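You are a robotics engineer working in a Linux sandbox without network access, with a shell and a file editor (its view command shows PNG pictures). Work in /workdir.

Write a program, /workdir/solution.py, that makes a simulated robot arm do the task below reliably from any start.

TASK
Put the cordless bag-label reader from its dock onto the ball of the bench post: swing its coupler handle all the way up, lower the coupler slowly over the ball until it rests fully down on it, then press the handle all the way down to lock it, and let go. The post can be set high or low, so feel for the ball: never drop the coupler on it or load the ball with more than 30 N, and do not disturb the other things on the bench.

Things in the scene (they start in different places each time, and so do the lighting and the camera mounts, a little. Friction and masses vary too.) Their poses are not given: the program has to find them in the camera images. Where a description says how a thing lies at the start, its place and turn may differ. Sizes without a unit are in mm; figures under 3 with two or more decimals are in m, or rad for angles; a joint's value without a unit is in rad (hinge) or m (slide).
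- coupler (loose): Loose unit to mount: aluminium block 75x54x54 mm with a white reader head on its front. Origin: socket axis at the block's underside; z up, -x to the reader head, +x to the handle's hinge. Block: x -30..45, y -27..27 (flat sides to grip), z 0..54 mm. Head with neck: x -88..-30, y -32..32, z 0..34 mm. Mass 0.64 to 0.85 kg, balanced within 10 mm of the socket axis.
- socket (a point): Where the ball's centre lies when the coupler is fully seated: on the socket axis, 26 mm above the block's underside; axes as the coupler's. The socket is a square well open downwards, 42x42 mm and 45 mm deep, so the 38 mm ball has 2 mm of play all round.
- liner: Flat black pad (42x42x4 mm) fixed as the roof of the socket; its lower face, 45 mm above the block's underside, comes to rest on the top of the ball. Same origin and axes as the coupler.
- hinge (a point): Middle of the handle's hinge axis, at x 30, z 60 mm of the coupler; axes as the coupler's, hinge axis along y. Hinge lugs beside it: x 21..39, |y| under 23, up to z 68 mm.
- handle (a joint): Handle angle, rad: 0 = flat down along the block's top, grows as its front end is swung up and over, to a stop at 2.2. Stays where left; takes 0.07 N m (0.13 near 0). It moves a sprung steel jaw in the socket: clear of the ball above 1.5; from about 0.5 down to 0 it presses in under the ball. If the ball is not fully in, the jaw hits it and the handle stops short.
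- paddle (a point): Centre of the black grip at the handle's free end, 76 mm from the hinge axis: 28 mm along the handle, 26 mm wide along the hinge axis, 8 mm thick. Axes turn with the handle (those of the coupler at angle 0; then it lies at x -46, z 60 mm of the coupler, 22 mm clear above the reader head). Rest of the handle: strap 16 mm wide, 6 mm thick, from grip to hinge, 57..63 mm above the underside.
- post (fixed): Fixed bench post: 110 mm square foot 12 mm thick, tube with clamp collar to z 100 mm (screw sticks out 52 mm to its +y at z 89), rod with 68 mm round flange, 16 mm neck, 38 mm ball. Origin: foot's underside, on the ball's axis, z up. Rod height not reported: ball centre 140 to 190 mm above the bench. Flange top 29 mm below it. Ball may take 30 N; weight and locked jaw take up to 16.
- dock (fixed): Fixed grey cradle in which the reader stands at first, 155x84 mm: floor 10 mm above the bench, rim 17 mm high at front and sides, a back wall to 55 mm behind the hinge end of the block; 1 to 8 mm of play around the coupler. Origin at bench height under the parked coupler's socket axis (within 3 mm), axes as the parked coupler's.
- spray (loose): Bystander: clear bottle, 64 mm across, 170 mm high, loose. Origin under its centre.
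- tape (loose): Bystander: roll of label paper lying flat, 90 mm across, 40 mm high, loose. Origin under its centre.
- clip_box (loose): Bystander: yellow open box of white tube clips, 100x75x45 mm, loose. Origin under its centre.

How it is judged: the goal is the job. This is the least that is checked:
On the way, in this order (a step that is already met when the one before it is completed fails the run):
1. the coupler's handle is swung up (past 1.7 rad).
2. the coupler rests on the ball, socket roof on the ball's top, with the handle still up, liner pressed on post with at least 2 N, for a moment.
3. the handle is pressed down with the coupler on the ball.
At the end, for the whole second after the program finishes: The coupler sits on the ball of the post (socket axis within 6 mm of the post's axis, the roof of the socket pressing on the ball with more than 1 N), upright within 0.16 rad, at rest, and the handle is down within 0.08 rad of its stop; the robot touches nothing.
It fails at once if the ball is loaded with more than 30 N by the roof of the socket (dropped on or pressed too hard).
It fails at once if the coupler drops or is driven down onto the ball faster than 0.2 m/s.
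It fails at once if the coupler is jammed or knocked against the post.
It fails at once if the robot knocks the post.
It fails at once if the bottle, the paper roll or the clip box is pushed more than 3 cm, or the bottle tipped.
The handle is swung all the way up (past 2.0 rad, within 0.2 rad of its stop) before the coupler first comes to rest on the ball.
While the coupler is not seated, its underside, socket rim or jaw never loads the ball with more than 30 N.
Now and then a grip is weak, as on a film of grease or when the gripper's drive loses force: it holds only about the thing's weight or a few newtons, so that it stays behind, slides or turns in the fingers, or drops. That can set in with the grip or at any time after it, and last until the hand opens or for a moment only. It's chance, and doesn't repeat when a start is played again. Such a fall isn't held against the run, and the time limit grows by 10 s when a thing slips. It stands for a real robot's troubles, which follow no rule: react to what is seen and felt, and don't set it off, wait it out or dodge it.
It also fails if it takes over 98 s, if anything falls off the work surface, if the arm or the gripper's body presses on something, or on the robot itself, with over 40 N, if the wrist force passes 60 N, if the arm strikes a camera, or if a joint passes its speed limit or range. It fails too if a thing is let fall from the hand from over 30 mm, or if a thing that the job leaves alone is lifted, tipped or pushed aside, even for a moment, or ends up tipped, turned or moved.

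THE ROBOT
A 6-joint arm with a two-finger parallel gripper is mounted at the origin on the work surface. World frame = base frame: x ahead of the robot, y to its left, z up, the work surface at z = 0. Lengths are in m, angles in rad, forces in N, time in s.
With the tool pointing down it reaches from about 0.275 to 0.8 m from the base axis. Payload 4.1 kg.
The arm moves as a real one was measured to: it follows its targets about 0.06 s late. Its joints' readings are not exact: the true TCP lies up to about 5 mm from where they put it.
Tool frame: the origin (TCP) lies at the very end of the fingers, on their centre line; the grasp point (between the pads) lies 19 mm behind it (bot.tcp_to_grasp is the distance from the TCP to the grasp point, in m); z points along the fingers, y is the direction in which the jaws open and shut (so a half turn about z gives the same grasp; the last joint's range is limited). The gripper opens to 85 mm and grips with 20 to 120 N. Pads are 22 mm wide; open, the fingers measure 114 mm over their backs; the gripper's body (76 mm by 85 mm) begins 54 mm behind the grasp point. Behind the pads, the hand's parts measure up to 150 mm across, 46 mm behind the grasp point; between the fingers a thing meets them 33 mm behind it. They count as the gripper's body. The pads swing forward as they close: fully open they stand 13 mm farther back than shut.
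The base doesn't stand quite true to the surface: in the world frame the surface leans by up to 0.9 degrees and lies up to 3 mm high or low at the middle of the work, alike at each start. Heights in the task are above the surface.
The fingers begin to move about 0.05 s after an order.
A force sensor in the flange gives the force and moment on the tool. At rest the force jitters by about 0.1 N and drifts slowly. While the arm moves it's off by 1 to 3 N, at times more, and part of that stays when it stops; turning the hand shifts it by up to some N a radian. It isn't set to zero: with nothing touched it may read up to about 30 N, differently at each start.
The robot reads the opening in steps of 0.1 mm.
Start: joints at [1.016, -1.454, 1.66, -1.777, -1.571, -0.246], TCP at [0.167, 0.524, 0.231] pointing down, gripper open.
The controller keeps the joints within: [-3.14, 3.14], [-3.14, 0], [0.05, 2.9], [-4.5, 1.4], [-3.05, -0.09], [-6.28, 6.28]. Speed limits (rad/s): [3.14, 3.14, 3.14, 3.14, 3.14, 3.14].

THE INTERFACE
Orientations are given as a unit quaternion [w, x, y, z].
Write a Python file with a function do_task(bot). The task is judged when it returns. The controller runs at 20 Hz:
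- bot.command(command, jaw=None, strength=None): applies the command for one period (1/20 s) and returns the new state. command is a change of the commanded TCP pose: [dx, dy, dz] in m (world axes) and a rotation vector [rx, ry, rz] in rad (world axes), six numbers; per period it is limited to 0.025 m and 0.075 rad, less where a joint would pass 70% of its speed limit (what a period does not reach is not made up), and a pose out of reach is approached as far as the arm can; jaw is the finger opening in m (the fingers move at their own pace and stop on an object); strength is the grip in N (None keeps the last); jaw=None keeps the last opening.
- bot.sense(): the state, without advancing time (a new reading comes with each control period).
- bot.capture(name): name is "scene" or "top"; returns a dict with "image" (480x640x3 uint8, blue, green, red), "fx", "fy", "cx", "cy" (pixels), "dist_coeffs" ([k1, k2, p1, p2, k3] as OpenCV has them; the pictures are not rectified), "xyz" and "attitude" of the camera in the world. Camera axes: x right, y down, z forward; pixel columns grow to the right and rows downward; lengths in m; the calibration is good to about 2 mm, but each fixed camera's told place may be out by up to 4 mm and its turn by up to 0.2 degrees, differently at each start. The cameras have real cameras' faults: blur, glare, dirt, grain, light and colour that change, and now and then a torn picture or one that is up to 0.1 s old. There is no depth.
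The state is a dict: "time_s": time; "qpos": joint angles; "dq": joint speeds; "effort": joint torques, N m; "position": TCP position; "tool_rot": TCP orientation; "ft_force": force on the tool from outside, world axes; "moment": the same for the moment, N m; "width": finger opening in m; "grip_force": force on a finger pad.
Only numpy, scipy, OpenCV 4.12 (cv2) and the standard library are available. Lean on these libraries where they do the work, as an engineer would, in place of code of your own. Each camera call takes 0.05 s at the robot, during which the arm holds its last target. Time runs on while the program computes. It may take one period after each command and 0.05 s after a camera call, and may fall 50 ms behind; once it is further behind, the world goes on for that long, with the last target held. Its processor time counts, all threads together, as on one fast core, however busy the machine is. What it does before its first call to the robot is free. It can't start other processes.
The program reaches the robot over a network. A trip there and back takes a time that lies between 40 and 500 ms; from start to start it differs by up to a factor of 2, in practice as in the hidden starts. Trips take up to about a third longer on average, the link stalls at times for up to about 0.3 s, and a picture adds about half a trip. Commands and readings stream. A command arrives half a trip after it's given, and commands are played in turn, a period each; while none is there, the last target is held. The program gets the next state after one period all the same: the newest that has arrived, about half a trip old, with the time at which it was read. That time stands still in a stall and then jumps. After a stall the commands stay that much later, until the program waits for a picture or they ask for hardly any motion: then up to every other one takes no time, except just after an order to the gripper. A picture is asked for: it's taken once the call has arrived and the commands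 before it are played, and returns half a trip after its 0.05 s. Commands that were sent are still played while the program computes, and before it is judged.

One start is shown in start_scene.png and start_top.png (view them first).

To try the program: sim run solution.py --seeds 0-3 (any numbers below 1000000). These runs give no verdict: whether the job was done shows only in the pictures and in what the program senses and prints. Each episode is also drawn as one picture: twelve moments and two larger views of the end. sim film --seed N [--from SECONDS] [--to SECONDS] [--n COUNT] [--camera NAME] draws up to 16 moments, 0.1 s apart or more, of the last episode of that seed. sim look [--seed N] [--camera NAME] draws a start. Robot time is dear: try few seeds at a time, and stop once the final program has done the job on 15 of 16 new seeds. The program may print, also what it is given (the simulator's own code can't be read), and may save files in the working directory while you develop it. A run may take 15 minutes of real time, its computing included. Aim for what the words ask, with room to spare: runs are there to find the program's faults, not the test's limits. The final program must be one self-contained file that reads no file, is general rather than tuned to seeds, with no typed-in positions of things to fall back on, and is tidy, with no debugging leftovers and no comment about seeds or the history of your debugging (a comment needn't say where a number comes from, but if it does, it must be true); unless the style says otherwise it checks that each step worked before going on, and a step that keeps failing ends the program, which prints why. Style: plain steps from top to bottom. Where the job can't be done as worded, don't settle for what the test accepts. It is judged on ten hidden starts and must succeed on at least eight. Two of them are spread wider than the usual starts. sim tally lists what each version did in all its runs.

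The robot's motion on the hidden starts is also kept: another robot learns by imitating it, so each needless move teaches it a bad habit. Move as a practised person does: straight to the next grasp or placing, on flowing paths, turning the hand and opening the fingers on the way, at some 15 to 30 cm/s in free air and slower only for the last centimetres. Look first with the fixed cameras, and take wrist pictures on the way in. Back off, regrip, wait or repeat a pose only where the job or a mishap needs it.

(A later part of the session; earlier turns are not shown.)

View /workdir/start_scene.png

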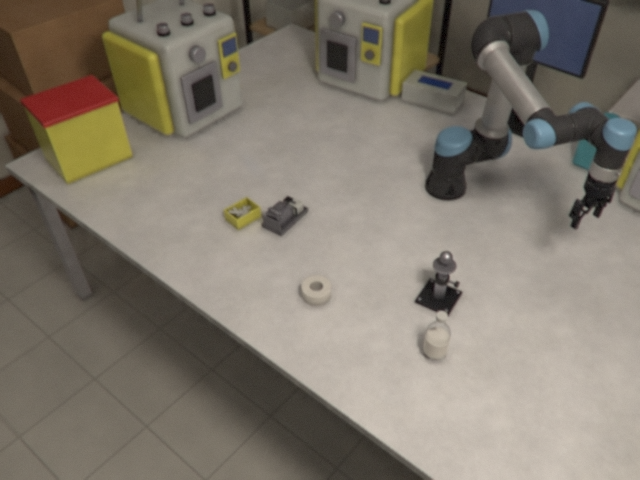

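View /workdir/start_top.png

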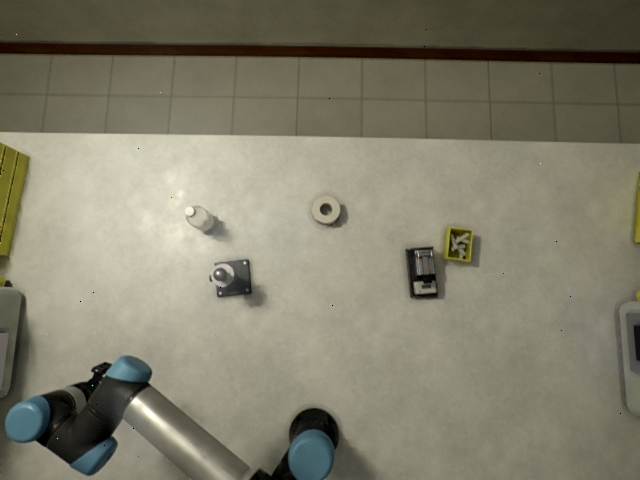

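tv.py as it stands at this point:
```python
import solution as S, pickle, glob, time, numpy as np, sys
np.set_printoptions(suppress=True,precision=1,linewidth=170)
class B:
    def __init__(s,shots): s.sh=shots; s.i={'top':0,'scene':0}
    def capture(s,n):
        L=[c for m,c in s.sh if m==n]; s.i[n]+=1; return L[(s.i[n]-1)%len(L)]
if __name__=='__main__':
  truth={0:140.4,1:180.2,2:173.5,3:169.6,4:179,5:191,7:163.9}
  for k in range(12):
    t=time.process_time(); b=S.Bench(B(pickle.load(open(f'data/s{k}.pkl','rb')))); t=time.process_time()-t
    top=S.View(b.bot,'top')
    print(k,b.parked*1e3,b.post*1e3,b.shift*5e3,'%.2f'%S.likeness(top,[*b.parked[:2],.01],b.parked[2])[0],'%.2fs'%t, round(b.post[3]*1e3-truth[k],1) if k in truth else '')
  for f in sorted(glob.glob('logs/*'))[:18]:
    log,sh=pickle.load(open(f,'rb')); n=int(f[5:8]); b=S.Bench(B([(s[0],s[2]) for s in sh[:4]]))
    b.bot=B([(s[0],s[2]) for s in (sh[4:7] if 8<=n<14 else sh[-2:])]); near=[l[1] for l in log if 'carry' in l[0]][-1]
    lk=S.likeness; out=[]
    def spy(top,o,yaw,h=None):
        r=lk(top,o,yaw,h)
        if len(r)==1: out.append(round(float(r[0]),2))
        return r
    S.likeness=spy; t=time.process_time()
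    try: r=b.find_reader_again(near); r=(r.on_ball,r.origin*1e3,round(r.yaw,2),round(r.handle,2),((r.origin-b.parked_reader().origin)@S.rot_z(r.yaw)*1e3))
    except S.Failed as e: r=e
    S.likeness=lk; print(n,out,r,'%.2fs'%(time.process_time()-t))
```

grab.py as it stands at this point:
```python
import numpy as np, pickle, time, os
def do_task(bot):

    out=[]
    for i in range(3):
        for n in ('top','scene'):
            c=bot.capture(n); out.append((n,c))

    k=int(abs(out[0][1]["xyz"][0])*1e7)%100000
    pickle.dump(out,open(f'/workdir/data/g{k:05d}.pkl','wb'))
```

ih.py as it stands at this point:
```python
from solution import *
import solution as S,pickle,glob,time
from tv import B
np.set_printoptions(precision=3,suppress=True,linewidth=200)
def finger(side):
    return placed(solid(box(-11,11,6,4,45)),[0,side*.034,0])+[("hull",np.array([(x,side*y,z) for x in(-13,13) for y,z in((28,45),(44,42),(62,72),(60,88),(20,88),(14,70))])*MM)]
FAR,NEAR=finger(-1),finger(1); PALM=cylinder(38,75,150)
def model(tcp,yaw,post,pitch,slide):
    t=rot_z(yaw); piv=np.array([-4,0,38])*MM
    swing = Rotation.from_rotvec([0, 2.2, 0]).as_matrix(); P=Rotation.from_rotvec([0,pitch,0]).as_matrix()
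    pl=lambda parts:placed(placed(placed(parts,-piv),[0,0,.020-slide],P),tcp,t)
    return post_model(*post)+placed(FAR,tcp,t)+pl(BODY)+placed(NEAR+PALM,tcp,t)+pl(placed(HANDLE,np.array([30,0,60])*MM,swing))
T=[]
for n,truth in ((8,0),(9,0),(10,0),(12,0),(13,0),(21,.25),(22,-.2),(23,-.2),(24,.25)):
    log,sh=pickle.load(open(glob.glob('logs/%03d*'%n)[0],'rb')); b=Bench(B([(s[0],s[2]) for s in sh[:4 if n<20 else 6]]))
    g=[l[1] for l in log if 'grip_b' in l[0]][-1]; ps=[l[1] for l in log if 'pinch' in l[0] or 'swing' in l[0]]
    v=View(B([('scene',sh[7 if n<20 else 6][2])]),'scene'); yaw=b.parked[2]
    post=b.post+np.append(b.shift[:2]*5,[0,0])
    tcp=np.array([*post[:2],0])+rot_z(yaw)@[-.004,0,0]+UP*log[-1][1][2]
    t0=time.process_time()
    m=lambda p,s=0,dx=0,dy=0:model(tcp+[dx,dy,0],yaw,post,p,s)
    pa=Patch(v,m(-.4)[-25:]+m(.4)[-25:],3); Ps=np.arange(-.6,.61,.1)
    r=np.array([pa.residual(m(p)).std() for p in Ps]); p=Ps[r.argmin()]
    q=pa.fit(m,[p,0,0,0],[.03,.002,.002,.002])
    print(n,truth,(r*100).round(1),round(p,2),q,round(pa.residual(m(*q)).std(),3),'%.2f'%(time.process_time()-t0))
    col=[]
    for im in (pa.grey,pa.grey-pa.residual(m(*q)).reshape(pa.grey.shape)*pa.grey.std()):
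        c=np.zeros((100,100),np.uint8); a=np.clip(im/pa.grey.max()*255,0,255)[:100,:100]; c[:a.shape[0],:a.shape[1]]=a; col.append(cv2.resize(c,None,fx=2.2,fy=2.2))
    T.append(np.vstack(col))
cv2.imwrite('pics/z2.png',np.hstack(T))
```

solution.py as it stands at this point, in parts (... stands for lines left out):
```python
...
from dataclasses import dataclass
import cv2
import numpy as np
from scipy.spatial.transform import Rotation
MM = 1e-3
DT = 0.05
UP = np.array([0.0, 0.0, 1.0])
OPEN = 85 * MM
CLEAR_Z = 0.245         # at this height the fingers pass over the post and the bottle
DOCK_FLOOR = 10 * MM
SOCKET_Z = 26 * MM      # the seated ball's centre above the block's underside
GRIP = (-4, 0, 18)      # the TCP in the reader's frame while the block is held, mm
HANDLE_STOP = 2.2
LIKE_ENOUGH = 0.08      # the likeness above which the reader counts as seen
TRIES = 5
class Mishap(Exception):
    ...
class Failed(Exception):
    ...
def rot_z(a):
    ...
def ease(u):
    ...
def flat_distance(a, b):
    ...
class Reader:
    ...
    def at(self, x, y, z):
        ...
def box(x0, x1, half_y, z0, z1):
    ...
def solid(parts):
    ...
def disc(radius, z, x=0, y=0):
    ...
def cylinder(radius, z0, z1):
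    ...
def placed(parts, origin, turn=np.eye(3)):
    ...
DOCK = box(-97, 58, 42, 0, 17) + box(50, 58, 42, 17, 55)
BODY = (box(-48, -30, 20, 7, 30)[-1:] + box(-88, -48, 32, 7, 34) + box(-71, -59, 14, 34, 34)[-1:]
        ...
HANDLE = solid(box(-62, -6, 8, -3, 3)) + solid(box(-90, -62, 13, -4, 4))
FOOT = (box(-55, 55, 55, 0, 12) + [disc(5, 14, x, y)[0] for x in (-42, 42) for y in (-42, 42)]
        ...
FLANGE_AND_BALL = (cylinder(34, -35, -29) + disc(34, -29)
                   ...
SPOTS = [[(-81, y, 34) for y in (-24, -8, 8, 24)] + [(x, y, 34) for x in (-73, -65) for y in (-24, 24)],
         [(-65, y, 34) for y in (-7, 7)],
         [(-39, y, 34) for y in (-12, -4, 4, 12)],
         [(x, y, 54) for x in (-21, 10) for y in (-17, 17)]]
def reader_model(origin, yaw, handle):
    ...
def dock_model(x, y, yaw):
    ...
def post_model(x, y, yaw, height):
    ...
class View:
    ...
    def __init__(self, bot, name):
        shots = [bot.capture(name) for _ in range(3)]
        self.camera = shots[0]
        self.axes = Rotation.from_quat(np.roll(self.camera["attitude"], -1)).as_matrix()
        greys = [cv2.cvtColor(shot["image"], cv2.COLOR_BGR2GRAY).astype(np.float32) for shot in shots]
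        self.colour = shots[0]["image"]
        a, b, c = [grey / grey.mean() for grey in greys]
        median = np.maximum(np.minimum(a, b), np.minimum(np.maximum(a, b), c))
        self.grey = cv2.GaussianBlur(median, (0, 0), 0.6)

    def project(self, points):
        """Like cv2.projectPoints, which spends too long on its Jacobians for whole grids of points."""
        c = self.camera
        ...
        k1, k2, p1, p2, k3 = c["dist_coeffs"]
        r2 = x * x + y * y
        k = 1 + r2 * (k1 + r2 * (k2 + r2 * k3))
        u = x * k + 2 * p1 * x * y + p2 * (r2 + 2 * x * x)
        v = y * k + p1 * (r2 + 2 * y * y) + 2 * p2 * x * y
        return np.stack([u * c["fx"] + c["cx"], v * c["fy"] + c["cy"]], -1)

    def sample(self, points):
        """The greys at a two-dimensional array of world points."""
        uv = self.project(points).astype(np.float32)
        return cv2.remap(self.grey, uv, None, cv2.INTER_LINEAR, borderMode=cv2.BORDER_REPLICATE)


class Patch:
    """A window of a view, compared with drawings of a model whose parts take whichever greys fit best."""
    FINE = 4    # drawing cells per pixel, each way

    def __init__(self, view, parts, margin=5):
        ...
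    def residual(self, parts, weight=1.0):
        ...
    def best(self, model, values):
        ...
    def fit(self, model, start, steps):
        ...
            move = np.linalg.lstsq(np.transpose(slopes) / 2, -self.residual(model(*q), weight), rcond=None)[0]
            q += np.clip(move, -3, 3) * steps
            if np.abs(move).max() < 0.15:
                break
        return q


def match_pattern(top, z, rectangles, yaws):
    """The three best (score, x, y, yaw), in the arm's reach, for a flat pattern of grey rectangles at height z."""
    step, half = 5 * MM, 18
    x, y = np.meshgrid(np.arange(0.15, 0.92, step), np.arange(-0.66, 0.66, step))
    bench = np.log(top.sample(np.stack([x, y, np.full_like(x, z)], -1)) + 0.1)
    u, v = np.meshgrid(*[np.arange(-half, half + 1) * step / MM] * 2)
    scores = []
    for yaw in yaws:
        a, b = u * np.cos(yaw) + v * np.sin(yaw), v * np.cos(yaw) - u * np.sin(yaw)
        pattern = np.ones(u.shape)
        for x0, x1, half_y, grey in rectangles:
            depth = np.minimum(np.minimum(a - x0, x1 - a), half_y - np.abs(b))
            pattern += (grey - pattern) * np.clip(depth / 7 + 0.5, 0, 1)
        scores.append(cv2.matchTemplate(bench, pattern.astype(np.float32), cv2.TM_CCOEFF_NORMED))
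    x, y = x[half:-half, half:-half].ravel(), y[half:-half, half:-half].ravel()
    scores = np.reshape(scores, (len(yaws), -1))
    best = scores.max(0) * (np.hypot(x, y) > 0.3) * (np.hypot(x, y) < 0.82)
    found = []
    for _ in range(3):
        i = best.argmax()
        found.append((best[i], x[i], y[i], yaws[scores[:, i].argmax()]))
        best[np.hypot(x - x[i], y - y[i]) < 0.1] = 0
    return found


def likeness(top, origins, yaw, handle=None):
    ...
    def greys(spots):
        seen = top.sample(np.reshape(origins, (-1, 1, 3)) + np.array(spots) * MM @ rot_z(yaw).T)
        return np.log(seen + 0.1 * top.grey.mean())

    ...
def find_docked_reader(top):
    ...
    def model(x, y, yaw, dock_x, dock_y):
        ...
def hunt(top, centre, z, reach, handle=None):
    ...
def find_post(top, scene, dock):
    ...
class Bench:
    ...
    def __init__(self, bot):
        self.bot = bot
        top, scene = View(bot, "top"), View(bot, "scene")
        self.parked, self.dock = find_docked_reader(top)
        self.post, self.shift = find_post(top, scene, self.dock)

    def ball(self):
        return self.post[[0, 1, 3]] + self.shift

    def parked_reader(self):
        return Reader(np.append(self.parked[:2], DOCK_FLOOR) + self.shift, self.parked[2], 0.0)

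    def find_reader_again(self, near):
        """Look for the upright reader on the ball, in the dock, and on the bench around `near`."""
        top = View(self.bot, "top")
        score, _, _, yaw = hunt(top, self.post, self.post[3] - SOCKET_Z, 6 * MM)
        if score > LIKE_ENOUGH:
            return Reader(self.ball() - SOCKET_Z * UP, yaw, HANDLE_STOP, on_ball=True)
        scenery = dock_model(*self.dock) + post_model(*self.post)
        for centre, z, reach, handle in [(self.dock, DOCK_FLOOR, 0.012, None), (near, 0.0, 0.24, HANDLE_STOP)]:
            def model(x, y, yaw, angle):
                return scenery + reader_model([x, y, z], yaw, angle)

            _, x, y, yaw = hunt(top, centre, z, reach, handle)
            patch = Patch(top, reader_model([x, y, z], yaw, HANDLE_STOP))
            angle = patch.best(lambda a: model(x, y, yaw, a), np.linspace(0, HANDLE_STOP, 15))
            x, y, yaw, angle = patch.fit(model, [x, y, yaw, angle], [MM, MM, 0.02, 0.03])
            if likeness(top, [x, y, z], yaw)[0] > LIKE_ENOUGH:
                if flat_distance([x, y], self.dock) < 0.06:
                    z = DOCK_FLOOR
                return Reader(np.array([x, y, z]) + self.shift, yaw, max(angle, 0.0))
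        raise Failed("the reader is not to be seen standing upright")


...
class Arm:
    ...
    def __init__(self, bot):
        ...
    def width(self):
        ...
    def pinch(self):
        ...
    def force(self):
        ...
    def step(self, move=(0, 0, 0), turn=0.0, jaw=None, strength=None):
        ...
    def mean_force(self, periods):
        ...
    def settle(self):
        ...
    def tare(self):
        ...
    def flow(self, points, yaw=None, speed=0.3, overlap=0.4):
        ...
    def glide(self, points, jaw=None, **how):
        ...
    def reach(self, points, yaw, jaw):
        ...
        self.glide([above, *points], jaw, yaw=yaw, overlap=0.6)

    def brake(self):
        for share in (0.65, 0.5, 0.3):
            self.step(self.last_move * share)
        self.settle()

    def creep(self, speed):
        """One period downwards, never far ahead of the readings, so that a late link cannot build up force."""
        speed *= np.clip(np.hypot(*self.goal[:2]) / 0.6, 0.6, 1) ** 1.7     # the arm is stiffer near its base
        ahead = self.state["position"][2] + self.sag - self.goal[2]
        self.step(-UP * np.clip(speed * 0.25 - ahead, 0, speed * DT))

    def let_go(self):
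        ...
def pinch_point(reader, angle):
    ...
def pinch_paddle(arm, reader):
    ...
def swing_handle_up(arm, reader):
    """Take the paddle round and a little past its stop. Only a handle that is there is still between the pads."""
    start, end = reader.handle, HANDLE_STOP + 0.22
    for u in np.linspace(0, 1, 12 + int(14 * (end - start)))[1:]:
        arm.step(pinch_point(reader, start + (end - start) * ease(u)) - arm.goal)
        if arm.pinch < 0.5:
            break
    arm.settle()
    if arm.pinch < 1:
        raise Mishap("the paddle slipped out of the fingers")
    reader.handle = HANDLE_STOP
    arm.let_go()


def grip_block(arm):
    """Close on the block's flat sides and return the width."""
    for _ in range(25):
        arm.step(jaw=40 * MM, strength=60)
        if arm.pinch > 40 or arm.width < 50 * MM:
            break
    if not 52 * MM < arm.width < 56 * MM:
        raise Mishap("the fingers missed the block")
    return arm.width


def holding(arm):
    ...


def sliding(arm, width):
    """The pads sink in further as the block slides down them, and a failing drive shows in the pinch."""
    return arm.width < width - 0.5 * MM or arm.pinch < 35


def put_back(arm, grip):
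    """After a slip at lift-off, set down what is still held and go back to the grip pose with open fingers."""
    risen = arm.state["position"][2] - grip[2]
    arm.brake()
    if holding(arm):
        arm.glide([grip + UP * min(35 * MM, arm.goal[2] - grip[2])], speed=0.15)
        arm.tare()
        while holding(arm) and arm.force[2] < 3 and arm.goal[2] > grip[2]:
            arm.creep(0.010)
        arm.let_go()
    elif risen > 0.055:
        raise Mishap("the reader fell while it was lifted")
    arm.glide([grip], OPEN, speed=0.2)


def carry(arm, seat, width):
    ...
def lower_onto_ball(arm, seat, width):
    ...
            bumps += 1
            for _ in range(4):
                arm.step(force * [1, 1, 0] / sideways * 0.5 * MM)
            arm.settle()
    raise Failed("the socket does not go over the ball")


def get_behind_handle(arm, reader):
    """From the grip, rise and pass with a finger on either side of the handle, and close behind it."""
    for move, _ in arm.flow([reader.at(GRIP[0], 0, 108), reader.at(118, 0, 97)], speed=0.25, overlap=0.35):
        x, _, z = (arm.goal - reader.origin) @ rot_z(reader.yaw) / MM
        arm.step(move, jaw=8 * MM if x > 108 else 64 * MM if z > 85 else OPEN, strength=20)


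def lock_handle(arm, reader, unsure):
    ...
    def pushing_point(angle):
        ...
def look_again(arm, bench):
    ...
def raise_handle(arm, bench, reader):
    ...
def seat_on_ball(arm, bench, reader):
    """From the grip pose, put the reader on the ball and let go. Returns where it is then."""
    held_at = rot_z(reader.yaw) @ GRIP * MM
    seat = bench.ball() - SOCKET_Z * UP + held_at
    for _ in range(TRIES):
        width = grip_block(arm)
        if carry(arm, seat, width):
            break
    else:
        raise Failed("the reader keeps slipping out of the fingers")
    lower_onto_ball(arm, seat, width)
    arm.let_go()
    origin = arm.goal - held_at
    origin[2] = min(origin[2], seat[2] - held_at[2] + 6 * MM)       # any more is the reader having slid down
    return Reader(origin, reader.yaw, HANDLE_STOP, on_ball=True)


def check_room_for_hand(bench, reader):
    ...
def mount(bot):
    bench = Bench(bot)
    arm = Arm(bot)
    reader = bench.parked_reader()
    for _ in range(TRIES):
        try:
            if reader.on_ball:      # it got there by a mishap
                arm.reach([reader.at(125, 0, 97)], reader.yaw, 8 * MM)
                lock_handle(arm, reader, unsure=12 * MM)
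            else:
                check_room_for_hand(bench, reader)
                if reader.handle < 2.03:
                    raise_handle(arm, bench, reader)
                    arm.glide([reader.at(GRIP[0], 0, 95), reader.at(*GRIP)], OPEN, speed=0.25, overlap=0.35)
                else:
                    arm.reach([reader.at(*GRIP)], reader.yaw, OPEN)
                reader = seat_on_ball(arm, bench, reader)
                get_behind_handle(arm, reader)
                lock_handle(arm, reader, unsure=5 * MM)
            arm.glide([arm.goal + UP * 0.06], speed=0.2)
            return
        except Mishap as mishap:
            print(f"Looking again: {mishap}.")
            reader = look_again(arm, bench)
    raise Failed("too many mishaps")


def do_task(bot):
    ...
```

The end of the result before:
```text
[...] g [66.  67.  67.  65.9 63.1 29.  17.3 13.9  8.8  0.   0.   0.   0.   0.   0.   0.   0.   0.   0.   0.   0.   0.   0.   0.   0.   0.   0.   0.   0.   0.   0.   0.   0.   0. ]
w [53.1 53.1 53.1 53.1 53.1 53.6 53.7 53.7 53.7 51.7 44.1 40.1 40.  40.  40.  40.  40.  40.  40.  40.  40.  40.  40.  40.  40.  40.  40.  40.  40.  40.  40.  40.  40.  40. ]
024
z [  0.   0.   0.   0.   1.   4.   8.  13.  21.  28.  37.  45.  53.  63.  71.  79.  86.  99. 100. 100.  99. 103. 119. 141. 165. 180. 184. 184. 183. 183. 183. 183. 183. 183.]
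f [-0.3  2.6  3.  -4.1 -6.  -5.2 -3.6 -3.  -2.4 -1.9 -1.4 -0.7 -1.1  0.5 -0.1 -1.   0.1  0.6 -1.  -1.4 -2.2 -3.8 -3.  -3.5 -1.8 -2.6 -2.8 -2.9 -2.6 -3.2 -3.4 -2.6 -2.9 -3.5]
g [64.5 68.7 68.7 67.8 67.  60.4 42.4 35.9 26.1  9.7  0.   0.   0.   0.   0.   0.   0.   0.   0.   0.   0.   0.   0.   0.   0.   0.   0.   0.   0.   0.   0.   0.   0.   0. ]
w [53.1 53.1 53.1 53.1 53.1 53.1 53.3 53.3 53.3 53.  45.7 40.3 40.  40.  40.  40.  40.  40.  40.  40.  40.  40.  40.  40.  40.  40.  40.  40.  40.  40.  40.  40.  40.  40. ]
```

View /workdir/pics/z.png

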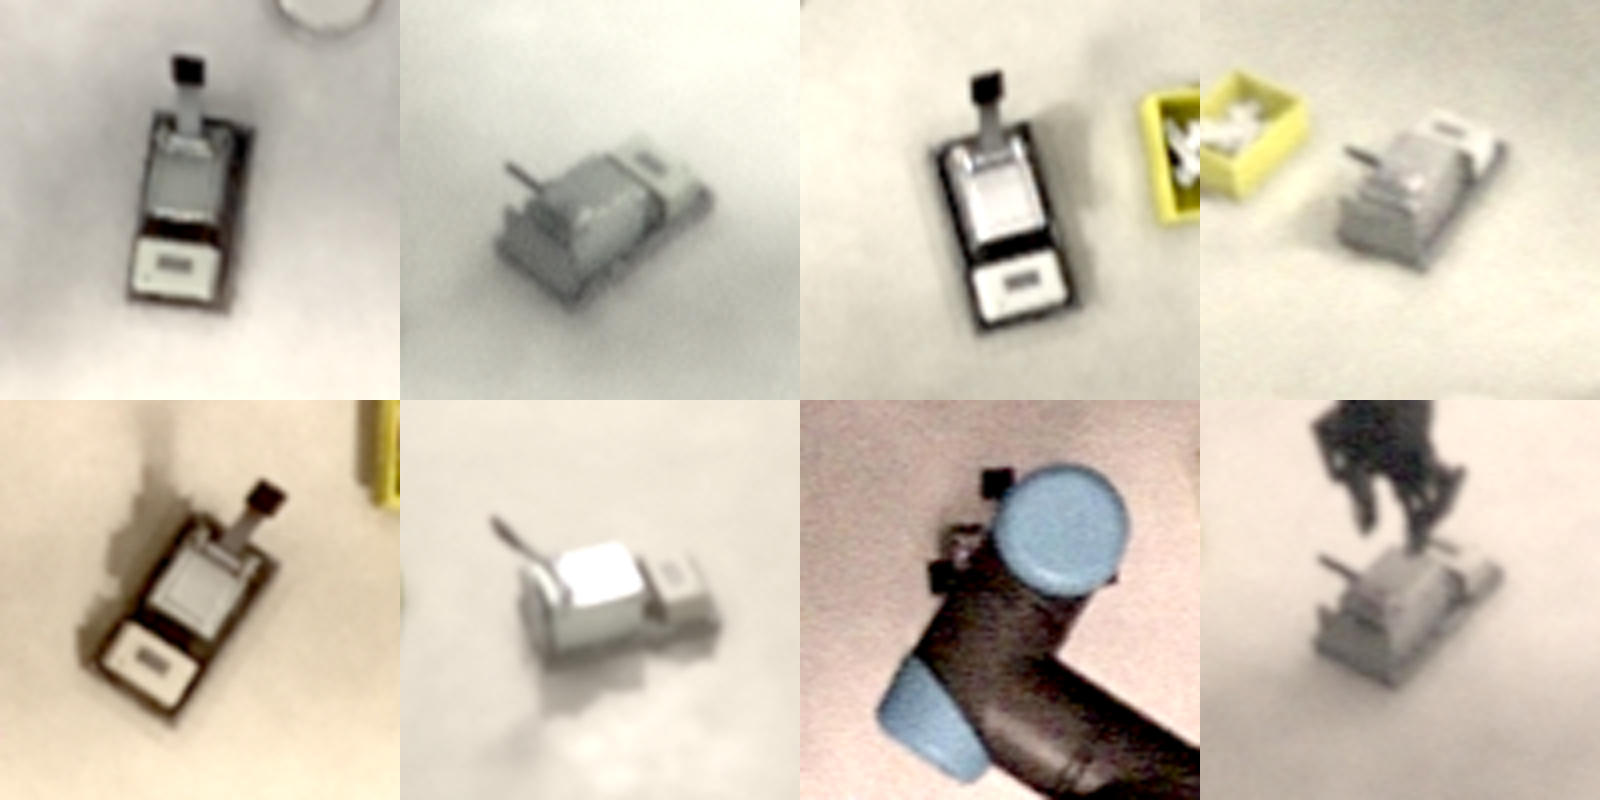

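```bash
cd /workdir; python3 - <<'E'
s=open('solution.py').read()
def rep(a,b,cnt=1):
    global s
    assert s.count(a)>=1,a
    s=s.replace(a,b)
rep("""        self.colour = shots[0]["image"]
""","")
rep("""        self.grey = cv2.GaussianBlur(median, (0, 0), 0.6)
""","""        self.grey = cv2.GaussianBlur(median, (0, 0), 0.6)
        colour = self.camera["image"].astype(np.float32)
        colour /= cv2.blur(colour, (101, 101)) + 1
        self.yellow = colour[..., 1] - colour[..., 0]
""")
rep('''    def sample(self, points):
        """The greys at a two-dimensional array of world points."""
        uv = self.project(points).astype(np.float32)
        return cv2.remap(self.grey, uv, None, cv2.INTER_LINEAR, borderMode=cv2.BORDER_REPLICATE)
''','''    def sample(self, image, points):
        """The image's values at a two-dimensional array of world points."""
        uv = self.project(points).astype(np.float32)
        return cv2.remap(image, uv, None, cv2.INTER_LINEAR, borderMode=cv2.BORDER_REPLICATE)
''')
a=s.index('def match_pattern'); b=s.index('    u, v = np.meshgrid(*[np.arange(-half')
s=s[:a]+'''def bench_map(top, z):
    """The x, y, log grey and yellowness of a grid over the bench at height z."""
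    x, y = np.meshgrid(np.arange(0.15, 0.92, MAP_STEP), np.arange(-0.66, 0.66, MAP_STEP))
    points = np.stack([x, y, np.full_like(x, z)], -1)
    return x, y, np.log(top.sample(top.grey, points) + 0.1), top.sample(top.yellow, points)


def match_pattern(top, z, rectangles, yaws):
    """The three best (score, x, y, yaw), in the arm's reach, for a flat pattern of grey rectangles at height z."""
    x, y, bench, yellow = bench_map(top, z)
    half = 18
'''+s[b:]
rep("* step / MM] * 2)","* MAP_STEP / MM] * 2)")
rep("""    x, y = x[half:-half, half:-half].ravel(), y[half:-half, half:-half].ravel()
""","""    x, y, yellow = [a[half:-half, half:-half].ravel() for a in (x, y, cv2.blur(yellow, (half, half)))]
""")
rep("""    best = scores.max(0) * (np.hypot(x, y) > 0.3) * (np.hypot(x, y) < 0.82)
""","""    best = scores.max(0) - 2 * np.maximum(yellow - 0.05, 0)     # the clip box is a dark rectangle too
    best *= (np.hypot(x, y) > 0.3) & (np.hypot(x, y) < 0.82)
""")
rep("top.sample(np.reshape(origins","top.sample(top.grey, np.reshape(origins")
rep("TRIES = 5\n","MAP_STEP = 5 * MM\nTRIES = 5\n")
rep("""        top, scene = View(bot, "top"), View(bot, "scene")
        self.parked, self.dock = find_docked_reader(top)
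        self.post, self.shift = find_post(top, scene, self.dock)
""","""        self.top, scene = View(bot, "top"), View(bot, "scene")
        self.parked, self.dock = find_docked_reader(self.top)
        self.post, self.shift = find_post(self.top, scene, self.dock)
""")
rep('''    def find_reader_again''','''    def free_spot(self, near):
        """A place close to `near` with nothing but bare bench around it."""
        x, y, grey, _ = bench_map(self.top, 0.02)
        edges = np.abs(cv2.GaussianBlur(grey, (0, 0), 1) - cv2.GaussianBlur(grey, (0, 0), 4))
        clutter = cv2.dilate(edges, cv2.getStructuringElement(cv2.MORPH_ELLIPSE, (47, 47)))
        cost = clutter + 0.2 * np.hypot(x - near[0], y - near[1]) + (np.abs(np.hypot(x, y) - 0.52) > 0.1)
        return np.array([x.flat[cost.argmin()], y.flat[cost.argmin()], 0.0])

    def find_reader_again''')
rep("""    def creep(self, speed):
        \"\"\"One period downwards, never far ahead of the readings, so that a late link cannot build up force.\"\"\"""","""    def creep(self, speed, aside=(0, 0, 0)):
        \"\"\"One period downwards, never far ahead of the readings, so that a late link cannot build up force.\"\"\"""")
rep("self.step(-UP * np.clip(speed * 0.25","self.step(aside - UP * np.clip(speed * 0.25")
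rep("arm.pinch > 40 or","arm.pinch > 55 or"); rep("arm.pinch < 35","arm.pinch < 50")
a=s.index('def put_back'); b=s.index('def get_behind_handle')
s=s[:a]+'''def set_down(arm, low):
    """Feel down towards the pose `low` with a reader that may hang askew, until it is borne."""
    arm.tare()
    while holding(arm) and np.linalg.norm(arm.force) < 10 and arm.goal[2] > low[2]:
        arm.creep(0.010, np.clip(low - arm.goal, -0.3 * MM, 0.3 * MM) * [1, 1, 0])


def set_down_on_bench(arm, bench):
    spot = bench.free_spot(arm.goal)
    high = max(arm.goal[2], bench.ball()[2] + 0.08)
    arm.glide([[*arm.goal[:2], high], spot + UP * high, spot + UP * 0.075], overlap=0.3)
    set_down(arm, spot + UP * 0.012)


def carry(arm, seat, width):
    """Lift the reader and take it over the ball. If it slips, stop and return where the hand was then."""
    over = seat + UP * 0.070
    overlap = np.clip(5 * (flat_distance(arm.goal, seat) - 0.1), 0.1, 0.7)
    for move, _ in arm.flow([[*arm.goal[:2], over[2]], over, seat + UP * 0.052], overlap=overlap):
        if sliding(arm, width):
            slipped_at = arm.state["position"]
            arm.brake()
            return slipped_at
        arm.step(move)
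    return None


def pick_up_and_carry(arm, bench, seat):
    """From the grip pose to over the ball, gripping anew if the reader stays behind. Returns the grip's width."""
    grip = arm.goal
    for _ in range(TRIES):
        width = grip_block(arm)
        slipped_at = carry(arm, seat, width)
        if slipped_at is None:
            return width
        at_lift_off = np.linalg.norm(slipped_at - grip) < 0.05
        if holding(arm) and at_lift_off:
            set_down(arm, grip)
            if arm.goal[2] > grip[2] + 3 * MM:
                raise Mishap("the reader shifted in the fingers at lift-off")
            arm.let_go()
        elif holding(arm):
            set_down_on_bench(arm, bench)
            raise Mishap("the reader shifted in the fingers on the way")
        elif not at_lift_off:
            raise Mishap("the reader fell on the way")
        print("The reader stayed behind; gripping again.")
        arm.glide([grip], OPEN, speed=0.2)
    raise Failed("the reader keeps slipping out of the fingers")


def lower_onto_ball(arm, bench, seat, width):
    """Feel down over the ball, stepping aside when it meets the socket's rim or wall, until it bears the reader."""
    arm.tare()
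    trail = [seat + UP * 0.070]
    while len(trail) <= 9:
        if not holding(arm):
            raise Mishap("the reader fell over the post")
        if arm.goal[2] < seat[2] - 0.02:
            raise Failed("the ball is not where the cameras saw it")
        if np.linalg.norm(arm.force) < 2.5:
            arm.creep(0.009)
            continue
        arm.mean_force(3)
        force = arm.mean_force(2)
        sideways = np.hypot(*force[:2])
        if force[2] > max(3, 1.2 * sideways):
            if arm.goal[2] < seat[2] + 0.024:       # too deep for the rim: this is the socket's roof
                return
            if sliding(arm, width):
                raise Mishap("the reader slid down onto the post")
        if np.linalg.norm(force) > 2:
            for _ in range(4):
                arm.step(force * [1, 1, 0] / sideways * 0.5 * MM)
            arm.settle()
            trail.append(arm.goal)
    arm.glide(trail[::-1], speed=0.05)
    set_down_on_bench(arm, bench)
    raise Mishap("the socket does not go over the ball")


'''+s[b:]
a=s.index("    for _ in range(TRIES):\n        width = grip_block(arm)\n        if carry"); b=s.index("    arm.let_go()\n    origin")
s=s[:a]+"    width = pick_up_and_carry(arm, bench, seat)\n    lower_onto_ball(arm, bench, seat, width)\n"+s[b:]
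open('solution.py','w').write(s)
E
cat > grab.py <<'E'
import pickle
def do_task(bot):
    out=[(n,bot.capture(n)) for n in ('top',)*3+('scene',)*3]
    k=int(abs(out[0][1]["xyz"][0])*1e8)%100000
    pickle.dump(out,open(f'/workdir/data/g{k:05d}.pkl','wb')); print(k)
E
sim run grab.py --seeds 100-139 | grep -E '^seed|^    [0-9]' | paste - - | awk '{print $2,$NF}' | tr '\n' ' '
cat > tv2.py <<'E'
import solution as S,pickle,glob,numpy as np,cv2
from tv import B
np.set_printoptions(precision=2,suppress=True,linewidth=200)
mp=S.match_pattern; sc=[]
def spy(*a):
    r=mp(*a); sc.append([x[0] for x in r]); return r
S.match_pattern=spy
sets=[(f[5:],pickle.load(open(f,'rb'))) for f in sorted(glob.glob('data/*'))]+[(f[5:8],[(s[0],s[2]) for s in pickle.load(open(f,'rb'))[1][:6]]) for f in sorted(glob.glob('logs/*'))[18:21]]
T=[]
for n,sh in sets:
    sc.clear()
    try: b=S.Bench(B(sh))
    except S.Failed as e: print(n,e,np.array(sc).ravel()); continue
    print(n,np.array(sc).ravel(),'%.2f'%S.likeness(b.top,[*b.parked[:2],.01],b.parked[2])[0],b.parked,b.post[[0,1,3]]*1e3,b.shift[:2]*5e3,'%.2f'%S.flat_distance(b.parked,b.post))
    im=b.top.camera['image'].copy(); im=cv2.convertScaleAbs(im,alpha=150/im[150:320].mean())
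    for p,c in (([*b.parked[:2],.06],(0,0,255)),(b.post[[0,1,3]],(255,0,0)),(b.free_spot((b.parked[:2]+b.post[:2])/2),(0,160,0))): cv2.circle(im,tuple(b.top.project(np.array(p)).round().astype(int)),3,c,-1)
    T.append(im[160:350,160:480])
while len(T)%6: T.append(T[0]*0)
cv2.imwrite('pics/z2.png',np.vstack([np.hstack(T[i:i+6]) for i in range(0,len(T),6)]))
E
echo; OMP_NUM_THREADS=1 OPENBLAS_NUM_THREADS=1 python3 tv2.py
```

View /workdir/pics/z2.png

```text
100: 73574 101: 65986 102: 94272 103: 89849 104: 79338 105: 69570 106: 58880 107: 86140 108: 41893 109: 89645 110: 42897 111: 96385 112: 45423 113: 20934 114: 15102 115: 80391 116: 27426 117: 23963 118: 7190 119: 24752 120: 59510 121: 86859 122: 76234 123: 58976 124: 42087 125: 47702 126: 54463 127: 3228 128: 97938 129: 52302 130: 25041 131: 9416 132: 1658 133: 63920 134: 82968 135: 68558 136: 45581 137: 61157 138: 39807 139: 88067 
g01658.pkl [0.65 0.59 0.56 0.85 0.59 0.56] 0.72 [0.5  0.19 0.39] [ 491.66 -193.52  189.61] [0.19 3.  ] 0.38
g03228.pkl [0.82 0.57 0.54 0.81 0.63 0.62] 0.95 [ 0.49 -0.26  0.17] [573.41 239.5  160.72] [-7.32 -2.23] 0.51
g07190.pkl [0.72 0.59 0.58 0.89 0.69 0.65] 0.26 [0.55 0.28 0.48] [ 639.43 -142.53  162.87] [ 2.22 -0.87] 0.43
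g09416.pkl [0.83 0.59 0.59 0.86 0.71 0.61] 0.65 [ 0.56 -0.25  0.23] [473.62 225.8  146.53] [9.35 4.07] 0.49
g15102.pkl [0.77 0.63 0.47 0.82 0.64 0.57] 0.28 [ 0.53  0.05 -0.16] [ 448.4  -111.35  148.68] [1.14 8.62] 0.18
g20934.pkl [0.79 0.6  0.59 0.85 0.65 0.6 ] 0.70 [ 0.61 -0.22 -0.18] [543.41 125.17 149.56] [-2.82  0.51] 0.35
g23963.pkl [0.74 0.57 0.51 0.81 0.62 0.59] 1.46 [ 0.53 -0.31 -0.13] [473.82  83.6  184.93] [-0.13 -1.58] 0.40
g24752.pkl [0.82 0.55 0.55 0.81 0.6  0.52] 0.46 [ 0.51 -0.19 -0.38] [486.6  305.49 178.59] [ 0.45 -6.49] 0.50
g25041.pkl [0.61 0.6  0.45 0.84 0.57 0.48] 0.30 [0.47 0.25 0.02] [ 519.18 -194.19  151.05] [-4.01 -3.46] 0.45
g27426.pkl [0.84 0.58 0.57 0.76 0.76 0.69] 0.50 [ 0.67 -0.12  0.39] [515.75 320.38 190.  ] [7.87 2.11] 0.47
g39807.pkl [0.76 0.55 0.48 0.79 0.63 0.55] 0.56 [ 0.54 -0.25 -0.45] [642.03 134.23 157.02] [-1.56  1.69] 0.40
g41893.pkl [0.74 0.61 0.54 0.78 0.59 0.58] 1.28 [ 0.61 -0.26  0.29] [498.65 130.07 146.27] [-6.05  1.55] 0.41
g42087.pkl [0.82 0.62 0.55 0.83 0.74 0.59] 0.75 [0.51 0.34 0.56] [566.69 -60.94 146.4 ] [-6.32  9.03] 0.40
g42897.pkl [0.84 0.56 0.53 0.75 0.71 0.53] 0.59 [0.52 0.08 0.3 ] [ 481.33 -169.91  172.67] [12.82  8.74] 0.25
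g45423.pkl [0.77 0.6  0.49 0.84 0.65 0.61] 0.46 [ 0.56 -0.17 -0.26] [395.45 272.72 180.75] [ 2.87 -6.61] 0.47
g45581.pkl [0.75 0.58 0.53 0.78 0.66 0.53] 0.69 [ 0.6  -0.14 -0.2 ] [481.03 172.   158.57] [ 1.41 -6.7 ] 0.33
g47702.pkl [0.81 0.57 0.43 0.77 0.64 0.49] 0.46 [ 0.58 -0.11  0.58] [653.46 183.17 180.2 ] [ 4.42 -3.61] 0.30
g52302.pkl [0.81 0.65 0.55 0.85 0.77 0.57] 0.63 [ 0.51  0.13 -0.4 ] [ 469.78 -164.76  172.61] [ 4.97 -5.24] 0.29
g54463.pkl [0.76 0.57 0.46 0.81 0.6  0.51] 0.90 [ 0.59 -0.26  0.05] [540.63 340.   164.14] [ 2.25 10.27] 0.60
g58880.pkl [0.61 0.61 0.48 0.84 0.52 0.49] 0.68 [ 0.57  0.26 -0.37] [ 554.99 -101.81  150.75] [2.61 1.76] 0.36
g58976.pkl [0.64 0.58 0.58 0.81 0.66 0.56] 0.81 [ 0.66  0.2  -0.36] [599.8  -63.69 152.72] [-3.13 -2.07] 0.27
g59510.pkl [0.74 0.6  0.5  0.86 0.67 0.51] 0.24 [ 0.47 -0.08  0.17] [560.23  80.95 151.61] [-0.2   2.63] 0.18
g61157.pkl [0.82 0.6  0.51 0.79 0.62 0.6 ] 1.20 [ 0.46 -0.19 -0.28] [464.25 263.51 165.39] [-4.41 -4.94] 0.45
g63920.pkl [0.8  0.59 0.48 0.82 0.69 0.54] 0.86 [ 0.63 -0.1   0.2 ] [661.54 225.42 169.06] [5.43 3.62] 0.33
g65986.pkl [0.83 0.61 0.55 0.8  0.74 0.6 ] 0.76 [0.53 0.2  0.29] [ 605.56 -177.61  143.12] [2.61 0.13] 0.38
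g68558.pkl [0.77 0.61 0.54 0.82 0.67 0.61] 0.55 [ 0.61 -0.19  0.35] [503.58 174.91 182.94] [3.63 6.37] 0.37
g69570.pkl [0.83 0.59 0.49 0.76 0.64 0.56] 0.56 [ 0.51 -0.16  0.17] [561.82 267.55 153.26] [-1.01 -8.  ] 0.43
g73574.pkl [0.83 0.59 0.58 0.81 0.7  0.68] 0.91 [ 0.62 -0.28  0.1 ] [618.94  71.38 167.19] [0.85 6.88] 0.36
g76234.pkl [0.79 0.56 0.52 0.72 0.61 0.59] 1.02 [ 0.54 -0.22 -0.63] [534.59 181.27 146.98] [9.89 7.77] 0.40
g79338.pkl [0.77 0.61 0.52 0.86 0.68 0.54] 0.82 [ 0.63 -0.1  -0.02] [530.25 250.24 179.07] [8.25 1.32] 0.36
g80391.pkl [0.71 0.63 0.53 0.83 0.64 0.61] 0.65 [ 0.51  0.19 -0.31] [ 557.33 -255.01  140.  ] [ 2.27 -6.29] 0.45
g82968.pkl [0.77 0.64 0.48 0.86 0.64 0.55] 0.62 [ 0.67  0.08 -0.36] [498.88 -92.39 157.25] [-3.1   6.15] 0.25
g86140.pkl [0.8  0.59 0.58 0.82 0.64 0.61] 0.82 [ 0.47 -0.25  0.11] [460.73 140.1  141.24] [1.31 4.62] 0.39
g86859.pkl [0.83 0.63 0.5  0.86 0.69 0.59] 0.70 [ 0.59 -0.2  -0.16] [446.39 231.7  161.81] [ 1.76 12.94] 0.46
g88067.pkl [0.76 0.6  0.51 0.8  0.6  0.59] 0.33 [ 0.56 -0.19 -0.62] [639.49  78.16 189.04] [-5.92  1.06] 0.28
g89645.pkl [0.79 0.63 0.57 0.76 0.71 0.58] 0.57 [ 0.48  0.21 -0.02] [ 504.99 -218.06  152.11] [-0.54 11.  ] 0.43
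g89849.pkl [0.81 0.54 0.52 0.73 0.67 0.58] 0.45 [ 0.56  0.12 -0.12] [ 577.67 -180.5   168.01] [  1.23 -10.8 ] 0.30
g94272.pkl [0.72 0.61 0.49 0.85 0.61 0.53] 0.63 [ 0.58 -0.06  0.66] [470.69  95.   168.23] [-2.34 -0.65] 0.19
g96385.pkl [0.7  0.65 0.5  0.86 0.67 0.53] 0.89 [ 0.51 -0.33  0.  ] [424.98 123.78 159.59] [-0.22  4.62] 0.47
g97938.pkl [0.8  0.6  0.56 0.83 0.63 0.61] 0.91 [0.54 0.19 0.14] [ 424.53 -144.61  176.2 ] [2.07 8.29] 0.35
s0.pkl [0.77 0.59 0.58 0.79 0.67 0.65] 0.61 [ 0.56 -0.23  0.25] [572.75 120.21 149.1 ] [-7.9  0.2] 0.35
s1.pkl [0.82 0.6  0.56 0.83 0.71 0.67] 0.71 [ 0.55  0.14 -0.15] [ 600.74 -156.58  178.6 ] [ 9.24 -2.64] 0.30
s10.pkl [0.75 0.57 0.57 0.83 0.62 0.6 ] 0.70 [ 0.47 -0.27  0.45] [619.72 100.38 174.45] [4.63 4.18] 0.40
s11.pkl [0.82 0.58 0.57 0.82 0.72 0.71] 0.39 [ 0.51 -0.21 -0.8 ] [603.92 168.41 155.14] [ 1.61 -3.15] 0.39
s2.pkl [0.81 0.59 0.5  0.81 0.69 0.55] 0.75 [ 0.5  -0.06 -0.15] [612.68 198.04 169.02] [0.57 9.09] 0.29
s3.pkl [0.72 0.57 0.5  0.85 0.61 0.56] 0.25 [ 0.48  0.06 -0.39] [ 622.35 -264.43  173.07] [5.01 3.42] 0.35
s4.pkl [0.85 0.58 0.58 0.84 0.63 0.62] 0.66 [ 0.6  -0.08 -0.08] [536.97 287.41 179.61] [-2.09  1.33] 0.38
s5.pkl [0.78 0.58 0.54 0.88 0.67 0.61] 0.56 [ 0.63  0.09 -0.68] [ 498.44 -267.44  190.  ] [ 2.53 -3.34] 0.38
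s6.pkl [0.8  0.56 0.53 0.81 0.68 0.63] 0.74 [ 0.55 -0.19  0.08] [540.81 178.76 184.22] [ 5.68 -0.13] 0.37
s7.pkl [0.76 0.59 0.5  0.86 0.59 0.57] 1.16 [ 0.56  0.15 -0.16] [ 461.87 -107.61  162.66] [-3.88  4.3 ] 0.27
s8.pkl [0.73 0.59 0.53 0.87 0.66 0.56] 0.67 [ 0.5  -0.24 -0.55] [502.27 219.73 147.11] [5.09 0.67] 0.46
s9.pkl [0.7  0.56 0.55 0.84 0.67 0.56] 0.17 [0.56 0.19 0.42] [ 650.21 -220.76  180.45] [-2.44  7.53] 0.42
018 [0.73 0.59 0.53 0.79 0.57 0.56] 1.78 [ 0.5  -0.18 -0.46] [507.13 182.44 187.43] [4.42 3.33] 0.36
019 [0.71 0.58 0.57 0.69 0.61 0.58] 0.30 [0.64 0.1  0.32] [ 619.17 -248.96  177.26] [7.69 0.76] 0.35
020 [0.58 0.53 0.47 0.82 0.55 0.5 ] -0.06 [ 0.6   0.27 -0.42] [ 531.41 -252.37  164.21] [-1.83  0.6 ] 0.53
```

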